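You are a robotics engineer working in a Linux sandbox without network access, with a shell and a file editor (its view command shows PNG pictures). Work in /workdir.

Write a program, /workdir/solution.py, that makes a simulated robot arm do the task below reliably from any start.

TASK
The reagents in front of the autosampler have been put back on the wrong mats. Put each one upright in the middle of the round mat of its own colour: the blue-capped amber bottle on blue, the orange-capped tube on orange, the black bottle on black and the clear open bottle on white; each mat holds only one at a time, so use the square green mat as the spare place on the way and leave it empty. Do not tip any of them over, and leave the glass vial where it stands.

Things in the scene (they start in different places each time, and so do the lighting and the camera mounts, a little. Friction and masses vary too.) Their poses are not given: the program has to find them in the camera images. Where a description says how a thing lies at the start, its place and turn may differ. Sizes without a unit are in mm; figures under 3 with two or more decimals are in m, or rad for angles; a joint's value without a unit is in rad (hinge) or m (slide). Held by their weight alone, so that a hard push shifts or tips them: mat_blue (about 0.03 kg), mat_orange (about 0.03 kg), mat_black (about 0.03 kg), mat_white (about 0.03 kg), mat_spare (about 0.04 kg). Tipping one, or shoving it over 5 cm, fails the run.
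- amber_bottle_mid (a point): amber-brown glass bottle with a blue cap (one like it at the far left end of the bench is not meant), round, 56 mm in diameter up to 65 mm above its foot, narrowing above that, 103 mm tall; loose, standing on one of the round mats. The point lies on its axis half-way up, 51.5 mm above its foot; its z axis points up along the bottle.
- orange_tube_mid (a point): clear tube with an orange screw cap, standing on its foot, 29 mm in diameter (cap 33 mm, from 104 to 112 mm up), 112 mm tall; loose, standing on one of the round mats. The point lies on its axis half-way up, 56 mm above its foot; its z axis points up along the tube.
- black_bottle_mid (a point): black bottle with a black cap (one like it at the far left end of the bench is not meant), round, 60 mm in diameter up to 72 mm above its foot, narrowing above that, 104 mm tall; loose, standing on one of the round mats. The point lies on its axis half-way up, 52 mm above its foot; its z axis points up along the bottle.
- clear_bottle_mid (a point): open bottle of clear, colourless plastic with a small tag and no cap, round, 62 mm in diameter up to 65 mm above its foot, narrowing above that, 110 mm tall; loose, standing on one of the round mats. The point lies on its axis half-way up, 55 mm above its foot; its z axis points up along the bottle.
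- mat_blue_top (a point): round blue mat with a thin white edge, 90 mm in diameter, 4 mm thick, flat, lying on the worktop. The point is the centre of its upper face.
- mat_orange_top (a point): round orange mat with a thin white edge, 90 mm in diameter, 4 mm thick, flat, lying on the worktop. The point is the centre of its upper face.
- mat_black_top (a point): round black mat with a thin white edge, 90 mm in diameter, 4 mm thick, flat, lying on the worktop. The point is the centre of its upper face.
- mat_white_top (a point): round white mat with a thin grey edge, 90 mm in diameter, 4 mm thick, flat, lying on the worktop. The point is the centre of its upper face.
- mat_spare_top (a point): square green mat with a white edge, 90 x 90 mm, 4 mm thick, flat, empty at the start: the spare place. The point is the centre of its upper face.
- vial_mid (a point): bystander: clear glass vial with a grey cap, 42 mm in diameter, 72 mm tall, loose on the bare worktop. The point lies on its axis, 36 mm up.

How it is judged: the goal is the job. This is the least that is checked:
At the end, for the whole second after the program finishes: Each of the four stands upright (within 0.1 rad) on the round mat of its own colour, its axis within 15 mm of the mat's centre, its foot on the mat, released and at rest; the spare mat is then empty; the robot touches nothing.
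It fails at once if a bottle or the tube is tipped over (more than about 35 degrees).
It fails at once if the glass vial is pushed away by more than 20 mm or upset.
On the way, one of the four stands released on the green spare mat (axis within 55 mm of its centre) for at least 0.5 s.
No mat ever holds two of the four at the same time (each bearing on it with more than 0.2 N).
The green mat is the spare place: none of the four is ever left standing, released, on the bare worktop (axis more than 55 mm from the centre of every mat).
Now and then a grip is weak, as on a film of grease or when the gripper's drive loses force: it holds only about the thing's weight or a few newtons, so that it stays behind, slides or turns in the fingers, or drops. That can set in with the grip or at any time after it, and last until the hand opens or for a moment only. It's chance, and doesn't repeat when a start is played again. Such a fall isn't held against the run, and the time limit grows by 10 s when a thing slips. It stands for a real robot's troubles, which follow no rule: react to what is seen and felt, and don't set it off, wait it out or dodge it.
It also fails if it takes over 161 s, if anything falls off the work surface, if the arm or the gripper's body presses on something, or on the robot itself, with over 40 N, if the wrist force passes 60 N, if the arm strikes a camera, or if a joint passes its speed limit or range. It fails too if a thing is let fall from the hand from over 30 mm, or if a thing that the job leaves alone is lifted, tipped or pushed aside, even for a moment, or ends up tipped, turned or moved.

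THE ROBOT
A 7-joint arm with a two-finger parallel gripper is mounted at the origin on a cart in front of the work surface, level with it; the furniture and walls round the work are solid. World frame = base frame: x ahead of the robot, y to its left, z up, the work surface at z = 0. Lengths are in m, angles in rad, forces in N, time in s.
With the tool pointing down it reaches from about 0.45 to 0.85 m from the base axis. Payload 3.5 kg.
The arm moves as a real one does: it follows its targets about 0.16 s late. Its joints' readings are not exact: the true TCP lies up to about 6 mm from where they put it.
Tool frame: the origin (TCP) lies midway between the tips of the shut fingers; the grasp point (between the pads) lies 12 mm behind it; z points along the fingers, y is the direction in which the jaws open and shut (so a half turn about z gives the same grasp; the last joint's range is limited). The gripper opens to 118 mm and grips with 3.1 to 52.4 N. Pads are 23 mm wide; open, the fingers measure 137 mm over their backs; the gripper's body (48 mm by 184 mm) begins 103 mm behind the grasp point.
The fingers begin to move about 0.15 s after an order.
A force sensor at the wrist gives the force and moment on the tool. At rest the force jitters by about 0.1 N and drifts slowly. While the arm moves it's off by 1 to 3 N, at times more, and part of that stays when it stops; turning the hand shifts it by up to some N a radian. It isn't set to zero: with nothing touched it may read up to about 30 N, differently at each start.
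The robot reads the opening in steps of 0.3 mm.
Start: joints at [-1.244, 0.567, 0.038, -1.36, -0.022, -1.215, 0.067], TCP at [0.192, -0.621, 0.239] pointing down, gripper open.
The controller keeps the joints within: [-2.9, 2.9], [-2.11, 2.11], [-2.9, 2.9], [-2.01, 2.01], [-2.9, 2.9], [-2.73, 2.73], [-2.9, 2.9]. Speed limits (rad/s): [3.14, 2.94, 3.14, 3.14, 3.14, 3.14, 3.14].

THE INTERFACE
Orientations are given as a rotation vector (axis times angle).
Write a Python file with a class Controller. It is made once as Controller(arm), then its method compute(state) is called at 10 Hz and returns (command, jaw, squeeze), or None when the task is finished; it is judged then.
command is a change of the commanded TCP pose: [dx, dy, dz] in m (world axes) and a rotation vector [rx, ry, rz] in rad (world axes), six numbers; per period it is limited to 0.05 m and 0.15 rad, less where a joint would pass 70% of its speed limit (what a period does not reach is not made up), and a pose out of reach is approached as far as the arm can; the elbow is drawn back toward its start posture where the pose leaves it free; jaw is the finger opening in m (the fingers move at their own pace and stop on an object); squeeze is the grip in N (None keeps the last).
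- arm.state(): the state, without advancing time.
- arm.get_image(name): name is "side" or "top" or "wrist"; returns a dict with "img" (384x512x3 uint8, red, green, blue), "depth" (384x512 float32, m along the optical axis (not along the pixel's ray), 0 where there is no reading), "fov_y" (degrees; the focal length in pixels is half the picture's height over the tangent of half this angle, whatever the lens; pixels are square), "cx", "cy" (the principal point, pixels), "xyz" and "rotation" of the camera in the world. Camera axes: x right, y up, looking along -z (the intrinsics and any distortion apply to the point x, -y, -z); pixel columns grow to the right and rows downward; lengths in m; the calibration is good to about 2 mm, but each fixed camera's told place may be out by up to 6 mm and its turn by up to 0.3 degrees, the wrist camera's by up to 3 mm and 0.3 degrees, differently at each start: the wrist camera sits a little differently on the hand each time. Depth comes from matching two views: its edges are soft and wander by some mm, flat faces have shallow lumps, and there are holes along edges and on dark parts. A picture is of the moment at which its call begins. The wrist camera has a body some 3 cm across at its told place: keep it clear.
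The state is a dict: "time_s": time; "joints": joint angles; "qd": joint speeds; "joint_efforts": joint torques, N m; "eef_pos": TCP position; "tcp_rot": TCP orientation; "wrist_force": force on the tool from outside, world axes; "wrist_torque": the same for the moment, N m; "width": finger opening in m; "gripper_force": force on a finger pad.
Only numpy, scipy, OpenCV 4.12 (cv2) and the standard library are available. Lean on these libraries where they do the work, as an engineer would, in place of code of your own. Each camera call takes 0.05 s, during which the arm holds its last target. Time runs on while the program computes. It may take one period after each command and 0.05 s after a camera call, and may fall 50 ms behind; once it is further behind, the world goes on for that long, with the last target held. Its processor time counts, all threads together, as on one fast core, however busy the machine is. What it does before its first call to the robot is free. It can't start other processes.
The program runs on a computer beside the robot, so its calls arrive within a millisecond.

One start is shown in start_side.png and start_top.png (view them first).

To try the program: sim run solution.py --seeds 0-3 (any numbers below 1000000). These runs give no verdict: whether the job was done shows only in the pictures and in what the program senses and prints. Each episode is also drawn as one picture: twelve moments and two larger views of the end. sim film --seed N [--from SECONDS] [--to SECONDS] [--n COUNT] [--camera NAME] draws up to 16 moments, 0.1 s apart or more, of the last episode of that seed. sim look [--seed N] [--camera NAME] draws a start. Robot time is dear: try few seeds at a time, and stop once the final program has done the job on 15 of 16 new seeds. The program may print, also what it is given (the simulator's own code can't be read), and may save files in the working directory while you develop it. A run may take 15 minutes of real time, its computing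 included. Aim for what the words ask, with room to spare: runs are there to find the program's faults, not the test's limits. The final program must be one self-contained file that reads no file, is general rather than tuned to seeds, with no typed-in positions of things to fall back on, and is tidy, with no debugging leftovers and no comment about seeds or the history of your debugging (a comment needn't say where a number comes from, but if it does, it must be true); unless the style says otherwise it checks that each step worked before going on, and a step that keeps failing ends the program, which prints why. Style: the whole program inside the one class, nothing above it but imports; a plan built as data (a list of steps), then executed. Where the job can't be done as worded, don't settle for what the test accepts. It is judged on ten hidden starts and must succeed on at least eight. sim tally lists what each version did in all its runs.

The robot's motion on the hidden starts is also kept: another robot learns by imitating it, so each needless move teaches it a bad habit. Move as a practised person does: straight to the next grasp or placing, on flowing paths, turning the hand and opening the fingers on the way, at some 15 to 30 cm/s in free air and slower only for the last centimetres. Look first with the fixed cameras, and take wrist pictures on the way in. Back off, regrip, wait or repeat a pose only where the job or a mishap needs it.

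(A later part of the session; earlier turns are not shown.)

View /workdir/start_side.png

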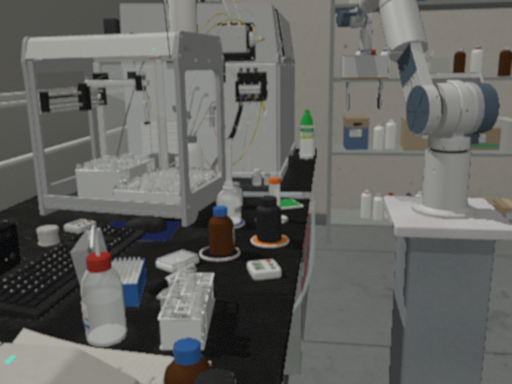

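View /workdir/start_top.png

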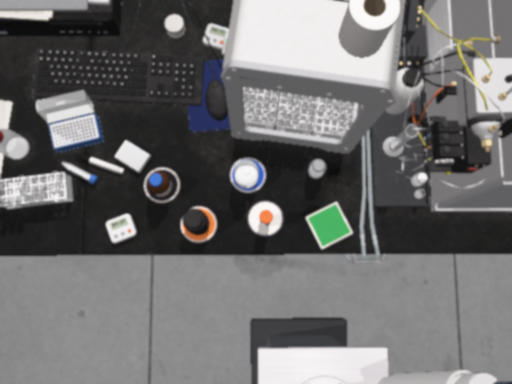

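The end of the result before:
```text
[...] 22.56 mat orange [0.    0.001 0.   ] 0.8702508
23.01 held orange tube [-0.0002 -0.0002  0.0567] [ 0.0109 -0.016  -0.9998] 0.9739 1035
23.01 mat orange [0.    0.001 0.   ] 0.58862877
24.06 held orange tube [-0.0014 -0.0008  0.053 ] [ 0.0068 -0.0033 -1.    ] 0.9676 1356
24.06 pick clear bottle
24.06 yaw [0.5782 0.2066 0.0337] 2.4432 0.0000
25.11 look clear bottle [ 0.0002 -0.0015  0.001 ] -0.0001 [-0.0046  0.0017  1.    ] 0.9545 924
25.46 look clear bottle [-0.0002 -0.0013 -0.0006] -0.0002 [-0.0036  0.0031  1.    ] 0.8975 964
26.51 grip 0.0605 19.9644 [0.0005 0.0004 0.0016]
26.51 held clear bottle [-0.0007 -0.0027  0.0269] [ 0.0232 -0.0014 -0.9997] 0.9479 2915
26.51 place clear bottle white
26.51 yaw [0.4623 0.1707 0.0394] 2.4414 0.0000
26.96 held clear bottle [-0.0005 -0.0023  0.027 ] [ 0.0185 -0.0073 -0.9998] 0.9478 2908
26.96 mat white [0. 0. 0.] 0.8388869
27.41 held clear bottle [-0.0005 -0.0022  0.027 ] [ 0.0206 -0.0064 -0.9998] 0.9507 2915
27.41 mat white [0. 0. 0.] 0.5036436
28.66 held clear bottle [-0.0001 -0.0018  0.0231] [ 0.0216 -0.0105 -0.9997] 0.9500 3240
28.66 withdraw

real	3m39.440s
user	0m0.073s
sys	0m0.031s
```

View /workdir/pics/film_24_1.png

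```bash
cd /workdir; cat > tr.py <<'E'
import pickle,sys,numpy as np
np.set_printoptions(precision=4,suppress=True,linewidth=190)
L,P,T=pickle.load(open('logs/%s.pkl'%sys.argv[1],'rb'))
for s in L:
    if float(sys.argv[2])<=s['time_s']<=float(sys.argv[3]): print('%.2f'%s['time_s'],s['eef_pos'],s['target'],s['wrist_force'].round(1),s['wrist_torque'].round(2),'w%.4f g%.1f'%(s['width'],s['gripper_force']),s['joints'][[2,3,6]].round(2),'%.3f'%s['cpu'])
E
python3 tr.py 7953 15.4 19.6; echo; python3 tr.py 7953 3.4 7.8
```

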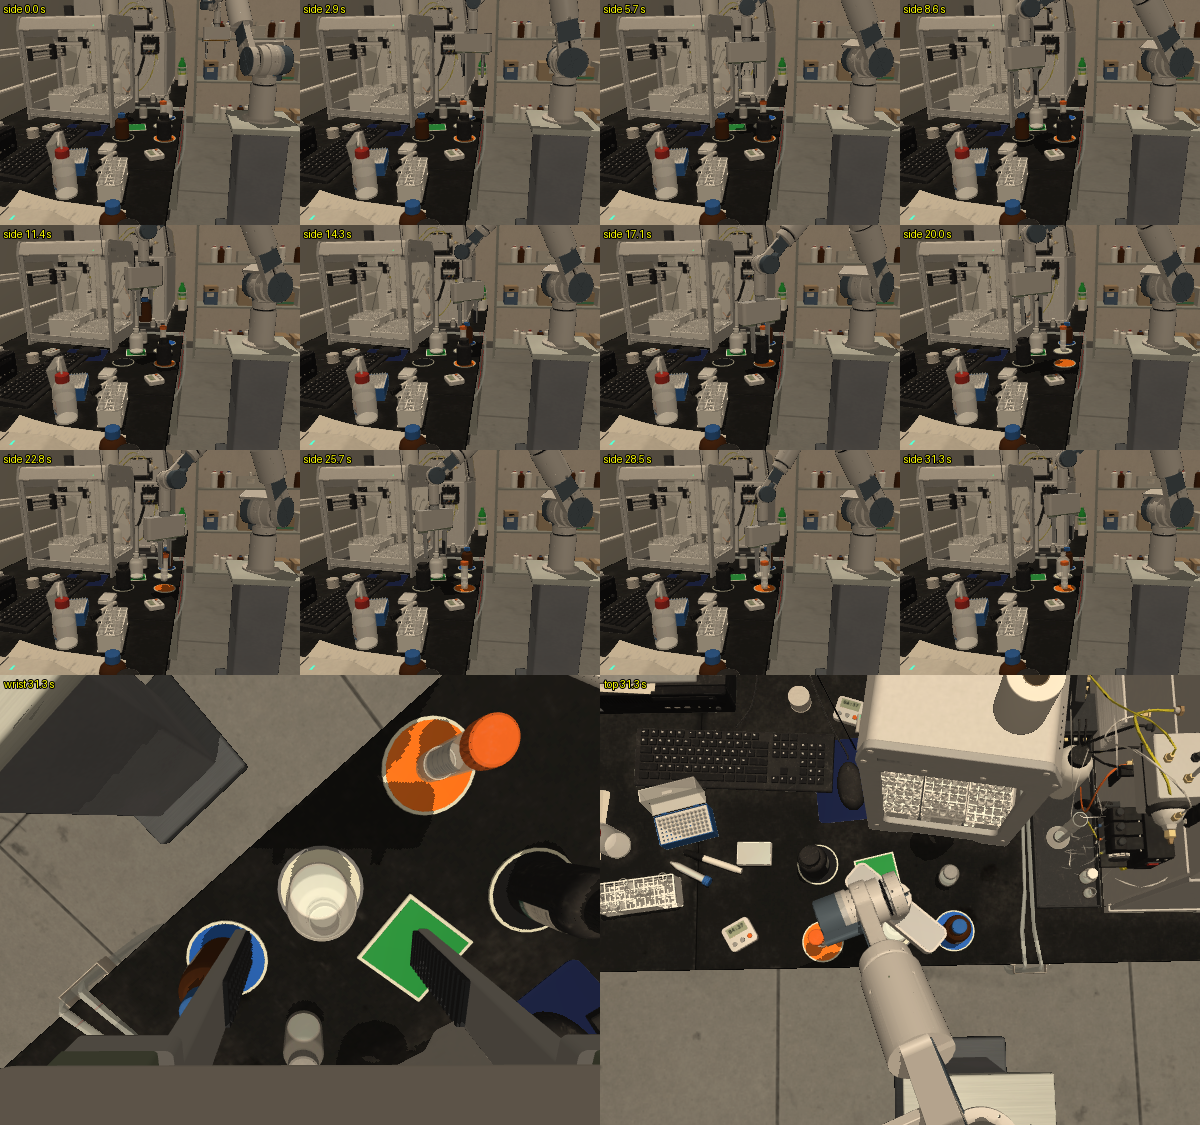

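```text
15.46 [0.4404 0.2944 0.1602] [0.4385 0.3326 0.1125] [-0.2 -4.1 -1.5] [-0.02 -0.05  0.03] w0.0900 g0.0 [-0.39 -1.72 -1.91] 0.000
15.56 [0.4387 0.3124 0.1469] [0.439  0.3332 0.0851] [-0.3 -4.  -1.2] [ 0.02 -0.01  0.03] w0.0900 g0.0 [-0.37 -1.71 -1.88] 0.153
15.71 [0.4406 0.3295 0.1206] [0.439  0.3332 0.0626] [-0.7 -3.6 -2.3] [ 0.02 -0.03  0.04] w0.0900 g0.0 [-0.34 -1.71 -1.87] 0.000
15.81 [0.4409 0.3339 0.1011] [0.439  0.3332 0.0472] [ 0.2 -3.8 -2.8] [-0.02 -0.02  0.03] w0.0900 g0.0 [-0.32 -1.72 -1.87] 0.000
15.91 [0.4404 0.3345 0.0785] [0.439  0.3332 0.0391] [-0.  -4.4 -3. ] [-0.05 -0.01  0.04] w0.0900 g0.0 [-0.3  -1.74 -1.87] 0.000
16.01 [0.4401 0.3342 0.0598] [0.439  0.3332 0.037 ] [ 0.1 -5.1 -2.9] [-0.03 -0.02  0.05] w0.0900 g0.0 [-0.29 -1.75 -1.87] 0.000
16.11 [0.4397 0.3341 0.0476] [0.439  0.3332 0.037 ] [-0.8 -4.9 -3.3] [-0.03 -0.03  0.03] w0.0900 g0.0 [-0.27 -1.76 -1.88] 0.000
16.21 [0.4392 0.3339 0.0414] [0.439  0.3332 0.037 ] [-0.5 -4.3 -2.8] [-0.05 -0.04  0.04] w0.0900 g0.0 [-0.27 -1.77 -1.88] 0.000
16.31 [0.439  0.334  0.0395] [0.439  0.3332 0.037 ] [-0.  -4.  -2.2] [-0.04 -0.02  0.04] w0.0900 g0.0 [-0.26 -1.77 -1.88] 0.000
16.41 [0.4388 0.334  0.0385] [0.439  0.3332 0.037 ] [-0.2 -4.4 -2.3] [-0.04 -0.01  0.04] w0.0849 g0.0 [-0.26 -1.77 -1.87] 0.000
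16.51 [0.4389 0.3333 0.0378] [0.439  0.3332 0.037 ] [-0.3 -4.5 -2.4] [-0.06 -0.03  0.04] w0.0648 g0.0 [-0.25 -1.77 -1.87] 0.000
16.61 [0.4391 0.3334 0.0375] [0.439  0.3332 0.0405] [-4.9 -3.6 20.4] [0.05 1.12 0.  ] w0.0591 g20.0 [-0.25 -1.77 -1.86] 0.143
16.76 [0.4391 0.3332 0.0371] [0.4404 0.3332 0.0502] [-0.5 -4.6 -3. ] [-0.07  0.    0.02] w0.0591 g10.0 [-0.24 -1.77 -1.86] 0.000
16.86 [0.4392 0.3328 0.0375] [0.4524 0.3335 0.0587] [-0.5 -4.5 -3.9] [-0.11  0.11  0.04] w0.0591 g6.8 [-0.24 -1.78 -1.86] 0.000
16.96 [0.4383 0.3306 0.0432] [0.4739 0.334  0.0633] [-0.9 -4.7 -2.8] [-0.04  0.04  0.03] w0.0591 g6.7 [-0.24 -1.77 -1.85] 0.000
17.06 [0.4456 0.3309 0.053 ] [0.5014 0.3346 0.0649] [-2.2 -4.6 -5.1] [-0.06  0.14  0.03] w0.0588 g20.0 [-0.24 -1.75 -1.85] 0.180
17.21 [0.4705 0.3337 0.065 ] [0.5294 0.3352 0.065 ] [-1.3 -3.9 -5.2] [-0.07  0.04  0.04] w0.0588 g20.0 [-0.23 -1.7  -1.86] 0.000
17.31 [0.49   0.3344 0.0681] [0.5574 0.3359 0.0645] [-0.5 -4.7 -5.6] [-0.05  0.08  0.04] w0.0588 g20.0 [-0.22 -1.65 -1.86] 0.000
17.41 [0.5161 0.3353 0.0687] [0.582  0.3364 0.0619] [-0.8 -5.  -5.3] [-0.03 -0.    0.04] w0.0588 g20.0 [-0.2  -1.59 -1.87] 0.000
17.51 [0.5435 0.3355 0.0681] [0.5999 0.3388 0.0566] [ 0.3 -4.5 -5.3] [-0.06 -0.06  0.03] w0.0588 g20.0 [-0.18 -1.52 -1.88] 0.173
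17.66 [0.5764 0.3351 0.0646] [0.6066 0.3389 0.0486] [-0.4 -4.5 -5.2] [-0.08 -0.07  0.04] w0.0588 g20.0 [-0.16 -1.44 -1.89] 0.000
17.76 [0.5915 0.3363 0.0617] [0.6068 0.3389 0.0427] [ 0.4 -4.1 -4.2] [-0.04 -0.11  0.04] w0.0588 g20.0 [-0.15 -1.4  -1.89] 0.000
17.86 [0.602  0.3374 0.0551] [0.6068 0.3389 0.042 ] [ 1.8 -4.1 -4.2] [-0.05 -0.13  0.04] w0.0588 g20.0 [-0.14 -1.37 -1.89] 0.000
17.96 [0.6048 0.3373 0.0495] [0.6068 0.3389 0.0405] [-9.1 -5.7 32.2] [-0.54  2.33  0.01] w0.0588 g20.1 [-0.13 -1.36 -1.89] 0.152
18.11 [0.6061 0.3374 0.0491] [0.6068 0.3389 0.039 ] [-10.5  -7.1  38.9] [-0.85  2.67  0.01] w0.0588 g20.1 [-0.12 -1.36 -1.88] 0.000
18.21 [0.6064 0.3374 0.0487] [0.6068 0.3389 0.0375] [-9.6 -7.7 37.5] [-1.06  2.55  0.02] w0.0588 g20.1 [-0.12 -1.36 -1.88] 0.000
18.31 [0.6067 0.3374 0.0483] [0.6068 0.3389 0.036 ] [-9.8 -8.9 37.5] [-1.16  2.48  0.03] w0.0588 g20.1 [-0.11 -1.36 -1.88] 0.000
18.41 [0.6078 0.3378 0.0478] [0.6068 0.3389 0.0345] [-9.5 -9.  37.2] [-1.26  2.58  0.06] w0.0588 g20.1 [-0.1  -1.36 -1.87] 0.000
18.51 [0.609  0.3382 0.0472] [0.6068 0.3389 0.033 ] [-9.5 -9.4 35.9] [-1.33  2.39  0.07] w0.0588 g20.1 [-0.1  -1.36 -1.87] 0.000
18.61 [0.6098 0.3382 0.0459] [0.6068 0.3389 0.033 ] [-8.1 -9.2 35.8] [-1.36  2.22  0.07] w0.0588 g20.1 [-0.09 -1.36 -1.87] 0.000
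18.71 [0.61   0.338  0.0443] [0.6068 0.3389 0.033 ] [-7.3 -9.5 36.9] [-1.37  2.17  0.07] w0.0588 g20.1 [-0.09 -1.36 -1.86] 0.000
18.81 [0.6101 0.3379 0.0435] [0.6068 0.3389 0.033 ] [-7.5 -9.9 35.1] [-1.42  2.08  0.06] w0.0588 g20.1 [-0.09 -1.37 -1.86] 0.000
18.91 [0.6107 0.3395 0.0411] [0.6068 0.3389 0.033 ] [ 1.1 -4.5 -1. ] [-0.02 -0.11  0.04] w0.0639 g0.0 [-0.08 -1.37 -1.86] 0.000
19.01 [0.6086 0.3403 0.0379] [0.6068 0.3389 0.0366] [-0.3 -4.3 -2.3] [-0.04 -0.    0.05] w0.0832 g0.0 [-0.07 -1.37 -1.85] 0.140
19.16 [0.6076 0.3393 0.0358] [0.6068 0.3389 0.047 ] [-0.4 -4.7 -2.4] [-0.04 -0.03  0.04] w0.0897 g0.0 [-0.07 -1.38 -1.85] 0.001
19.26 [0.6075 0.339  0.0353] [0.6068 0.3389 0.0645] [ 0.1 -4.5 -2.4] [-0.03 -0.04  0.03] w0.0900 g0.0 [-0.07 -1.38 -1.85] 0.000
19.36 [0.606  0.3381 0.0393] [0.6068 0.3389 0.089 ] [ 0.2 -4.3 -3.7] [-0.04 -0.05  0.03] w0.0900 g0.0 [-0.06 -1.38 -1.84] 0.000
19.46 [0.603  0.3362 0.053 ] [0.6066 0.3387 0.117 ] [-0.3 -5.2 -3.4] [-0.07  0.02  0.03] w0.0900 g0.0 [-0.06 -1.38 -1.84] 0.000
19.56 [0.6039 0.3367 0.0757] [0.6019 0.333  0.1405] [ 0.2 -4.5 -3.3] [-0.06 -0.04  0.02] w0.0900 g0.0 [-0.06 -1.36 -1.84] 0.000

3.41 [0.4577 0.0422 0.1095] [0.4572 0.0406 0.0535] [ 0.7 -4.6 -2.2] [-0.07  0.04 -0.04] w0.0920 g0.0 [-0.16 -2.   -1.36] 0.000
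3.51 [0.4588 0.044  0.0893] [0.4572 0.0406 0.0403] [-0.5 -3.7 -1.8] [-0.04  0.01 -0.03] w0.0920 g0.0 [-0.22 -2.   -1.43] 0.000
3.61 [0.4586 0.0437 0.068 ] [0.4572 0.0406 0.0347] [ 0.5 -3.9 -3.9] [-0.05  0.01 -0.04] w0.0920 g0.0 [-0.26 -2.   -1.49] 0.001
3.71 [0.458  0.0433 0.0513] [0.4572 0.0406 0.0335] [ 0.3 -3.9 -3.3] [-0.05  0.01 -0.04] w0.0920 g0.0 [-0.29 -2.   -1.54] 0.000
3.81 [0.4579 0.043  0.0418] [0.4572 0.0406 0.0335] [ 0.4 -3.9 -2.9] [-0.05  0.02 -0.03] w0.0920 g0.0 [-0.3  -2.   -1.57] 0.000
3.91 [0.4581 0.0422 0.0378] [0.4572 0.0406 0.0335] [-0.1 -3.9 -2.5] [-0.04  0.01 -0.04] w0.0920 g0.0 [-0.31 -2.   -1.58] 0.000
4.01 [0.4581 0.0414 0.0364] [0.4572 0.0406 0.0335] [ 0.2 -3.7 -2.6] [-0.06  0.02 -0.03] w0.0920 g0.0 [-0.31 -2.   -1.59] 0.000
4.11 [0.458  0.0409 0.0358] [0.4572 0.0406 0.0335] [ 0.5 -3.7 -2.5] [-0.05  0.01 -0.04] w0.0869 g0.0 [-0.32 -2.   -1.59] 0.000
4.21 [0.4577 0.0407 0.0352] [0.4572 0.0406 0.0335] [ 0.4 -4.  -2.4] [-0.05 -0.01 -0.05] w0.0667 g0.0 [-0.32 -2.   -1.59] 0.000
4.31 [0.4578 0.0406 0.0351] [0.4572 0.0406 0.037 ] [-0.3 -2.1  7.5] [ 0.36  0.19 -0.02] w0.0605 g20.0 [-0.32 -2.   -1.59] 0.185
4.46 [0.4578 0.0406 0.0351] [0.4573 0.0406 0.0479] [ 0.5 -2.6  3. ] [ 0.24 -0.01 -0.02] w0.0605 g20.0 [-0.32 -2.   -1.59] 0.000
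4.56 [0.4575 0.0402 0.0354] [0.4576 0.0411 0.0651] [ 1.6 -4.  -4.3] [-0.05 -0.1  -0.02] w0.0605 g20.0 [-0.32 -2.   -1.59] 0.000
4.66 [0.4526 0.0398 0.0407] [0.4589 0.0429 0.0894] [-0.1 -4.5 -5.4] [-0.06  0.12 -0.04] w0.0605 g20.0 [-0.33 -2.   -1.58] 0.000
4.76 [0.4528 0.0399 0.0556] [0.4621 0.0473 0.1168] [ 0.7 -4.7 -4.5] [-0.05 -0.01 -0.04] w0.0605 g20.0 [-0.34 -1.99 -1.57] 0.149
4.91 [0.456  0.0421 0.0838] [0.4682 0.0557 0.1427] [ 0.2 -4.4 -4.4] [-0.09 -0.   -0.03] w0.0605 g20.0 [-0.37 -1.97 -1.55] 0.000
5.01 [0.4575 0.0454 0.1035] [0.4785 0.0698 0.1631] [-0.6 -4.6 -3.9] [-0.06  0.05 -0.03] w0.0605 g20.0 [-0.38 -1.95 -1.54] 0.000
5.11 [0.4631 0.0521 0.1279] [0.4922 0.0886 0.1727] [-0.  -3.9 -3.7] [-0.04  0.03 -0.03] w0.0605 g20.0 [-0.38 -1.91 -1.54] 0.000
5.21 [0.4723 0.0601 0.151 ] [0.5074 0.1094 0.1735] [-0.  -4.8 -3. ] [-0.16  0.05 -0.04] w0.0605 g20.0 [-0.38 -1.87 -1.57] 0.174
5.36 [0.4881 0.0811 0.169 ] [0.5225 0.1301 0.1735] [-0.2 -5.1 -4.1] [-0.06  0.03 -0.  ] w0.0605 g20.0 [-0.35 -1.81 -1.62] 0.000
5.46 [0.4993 0.0974 0.1745] [0.5376 0.1509 0.1735] [-0.2 -4.9 -3.2] [-0.12  0.02 -0.01] w0.0605 g20.0 [-0.31 -1.78 -1.68] 0.001
5.56 [0.5134 0.1189 0.176 ] [0.5522 0.171  0.168 ] [ 1.6 -4.2 -2.9] [-0.04 -0.01 -0.  ] w0.0605 g20.0 [-0.27 -1.74 -1.75] 0.000
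5.66 [0.5281 0.14   0.1755] [0.5639 0.187  0.1515] [ 0.6 -4.3 -3.7] [-0.03 -0.01  0.02] w0.0605 g20.0 [-0.22 -1.7  -1.82] 0.135
5.81 [0.5466 0.1665 0.1699] [0.5715 0.1975 0.1268] [-0.7 -4.  -3.5] [-0.   -0.01  0.02] w0.0605 g20.0 [-0.16 -1.65 -1.92] 0.000
5.91 [0.5545 0.1781 0.1601] [0.5757 0.2032 0.0997] [-1.3 -3.6 -2.9] [-0.07  0.02  0.03] w0.0605 g20.0 [-0.13 -1.63 -1.97] 0.000
6.01 [0.5632 0.1903 0.1404] [0.5775 0.2057 0.0743] [-0.  -3.8 -2.5] [ 0.01 -0.06  0.04] w0.0605 g20.0 [-0.1  -1.62 -2.02] 0.000
6.11 [0.5701 0.1989 0.1158] [0.5781 0.2065 0.0555] [-0.4 -3.  -3.9] [-0.03 -0.02  0.04] w0.0605 g20.0 [-0.08 -1.62 -2.05] 0.147
6.26 [0.5764 0.2052 0.084 ] [0.5782 0.2066 0.0433] [-0.1 -3.7 -3.5] [-0.04 -0.01  0.04] w0.0605 g20.0 [-0.06 -1.62 -2.07] 0.000
6.36 [0.578  0.2063 0.0689] [0.5782 0.2066 0.0385] [-0.3 -3.9 -3.9] [-0.03 -0.04  0.05] w0.0605 g20.0 [-0.06 -1.63 -2.08] 0.000
6.46 [0.5782 0.2069 0.0542] [0.5782 0.2066 0.037 ] [-0.  -4.4 -4.7] [-0.05 -0.04  0.06] w0.0605 g20.0 [-0.05 -1.64 -2.08] 0.001
6.56 [0.5777 0.2069 0.0442] [0.5782 0.2066 0.0355] [-0.3 -3.8 -4.3] [-0.03 -0.02  0.03] w0.0605 g20.0 [-0.05 -1.64 -2.08] 0.000
6.66 [0.578  0.2065 0.04  ] [0.5782 0.2066 0.034 ] [-0.3 -4.5 -3.9] [-0.04 -0.02  0.05] w0.0605 g20.0 [-0.04 -1.65 -2.08] 0.000
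6.76 [0.5785 0.2063 0.0382] [0.5782 0.2066 0.0325] [-0.1 -4.4 -3.5] [-0.05 -0.04  0.05] w0.0605 g20.0 [-0.04 -1.65 -2.08] 0.000
6.86 [0.5786 0.2062 0.0365] [0.5782 0.2066 0.031 ] [-0.  -3.9 -3.7] [-0.04 -0.04  0.03] w0.0605 g20.0 [-0.04 -1.65 -2.08] 0.000
6.96 [0.5785 0.2063 0.036 ] [0.5782 0.2066 0.0295] [-6.2 -3.1 24.4] [-0.01  1.38 -0.06] w0.0605 g19.9 [-0.04 -1.65 -2.08] 0.000
7.06 [0.5786 0.2062 0.0359] [0.5782 0.2066 0.0295] [-8.8 -3.5 33.3] [-0.1   2.01 -0.05] w0.0605 g19.9 [-0.04 -1.65 -2.08] 0.000
7.16 [0.5787 0.2061 0.0354] [0.5782 0.2066 0.0295] [-8.7 -3.8 33.6] [-0.12  1.98  0.04] w0.0605 g19.9 [-0.04 -1.65 -2.08] 0.000
7.26 [0.5789 0.206  0.0349] [0.5782 0.2066 0.0295] [-9.9 -4.8 36.7] [-0.24  2.21 -0.01] w0.0605 g19.9 [-0.04 -1.65 -2.08] 0.000
7.36 [0.58   0.2065 0.0335] [0.5782 0.2066 0.0295] [ 0.2 -4.3 -0.8] [-0.04 -0.13  0.07] w0.0656 g0.0 [-0.04 -1.65 -2.08] 0.000
7.46 [0.5786 0.2064 0.031 ] [0.5782 0.2066 0.0331] [-0.2 -4.4 -2. ] [-0.05 -0.02  0.04] w0.0849 g0.0 [-0.04 -1.65 -2.08] 0.196
7.61 [0.5784 0.2061 0.0304] [0.5782 0.2066 0.0435] [-0.4 -4.3 -2.3] [-0.07 -0.02  0.02] w0.0917 g0.0 [-0.03 -1.65 -2.08] 0.000
7.71 [0.5784 0.2062 0.0304] [0.5782 0.2066 0.061 ] [ 0.3 -4.2 -3. ] [-0.02 -0.07  0.04] w0.0920 g0.0 [-0.03 -1.65 -2.08] 0.000
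```

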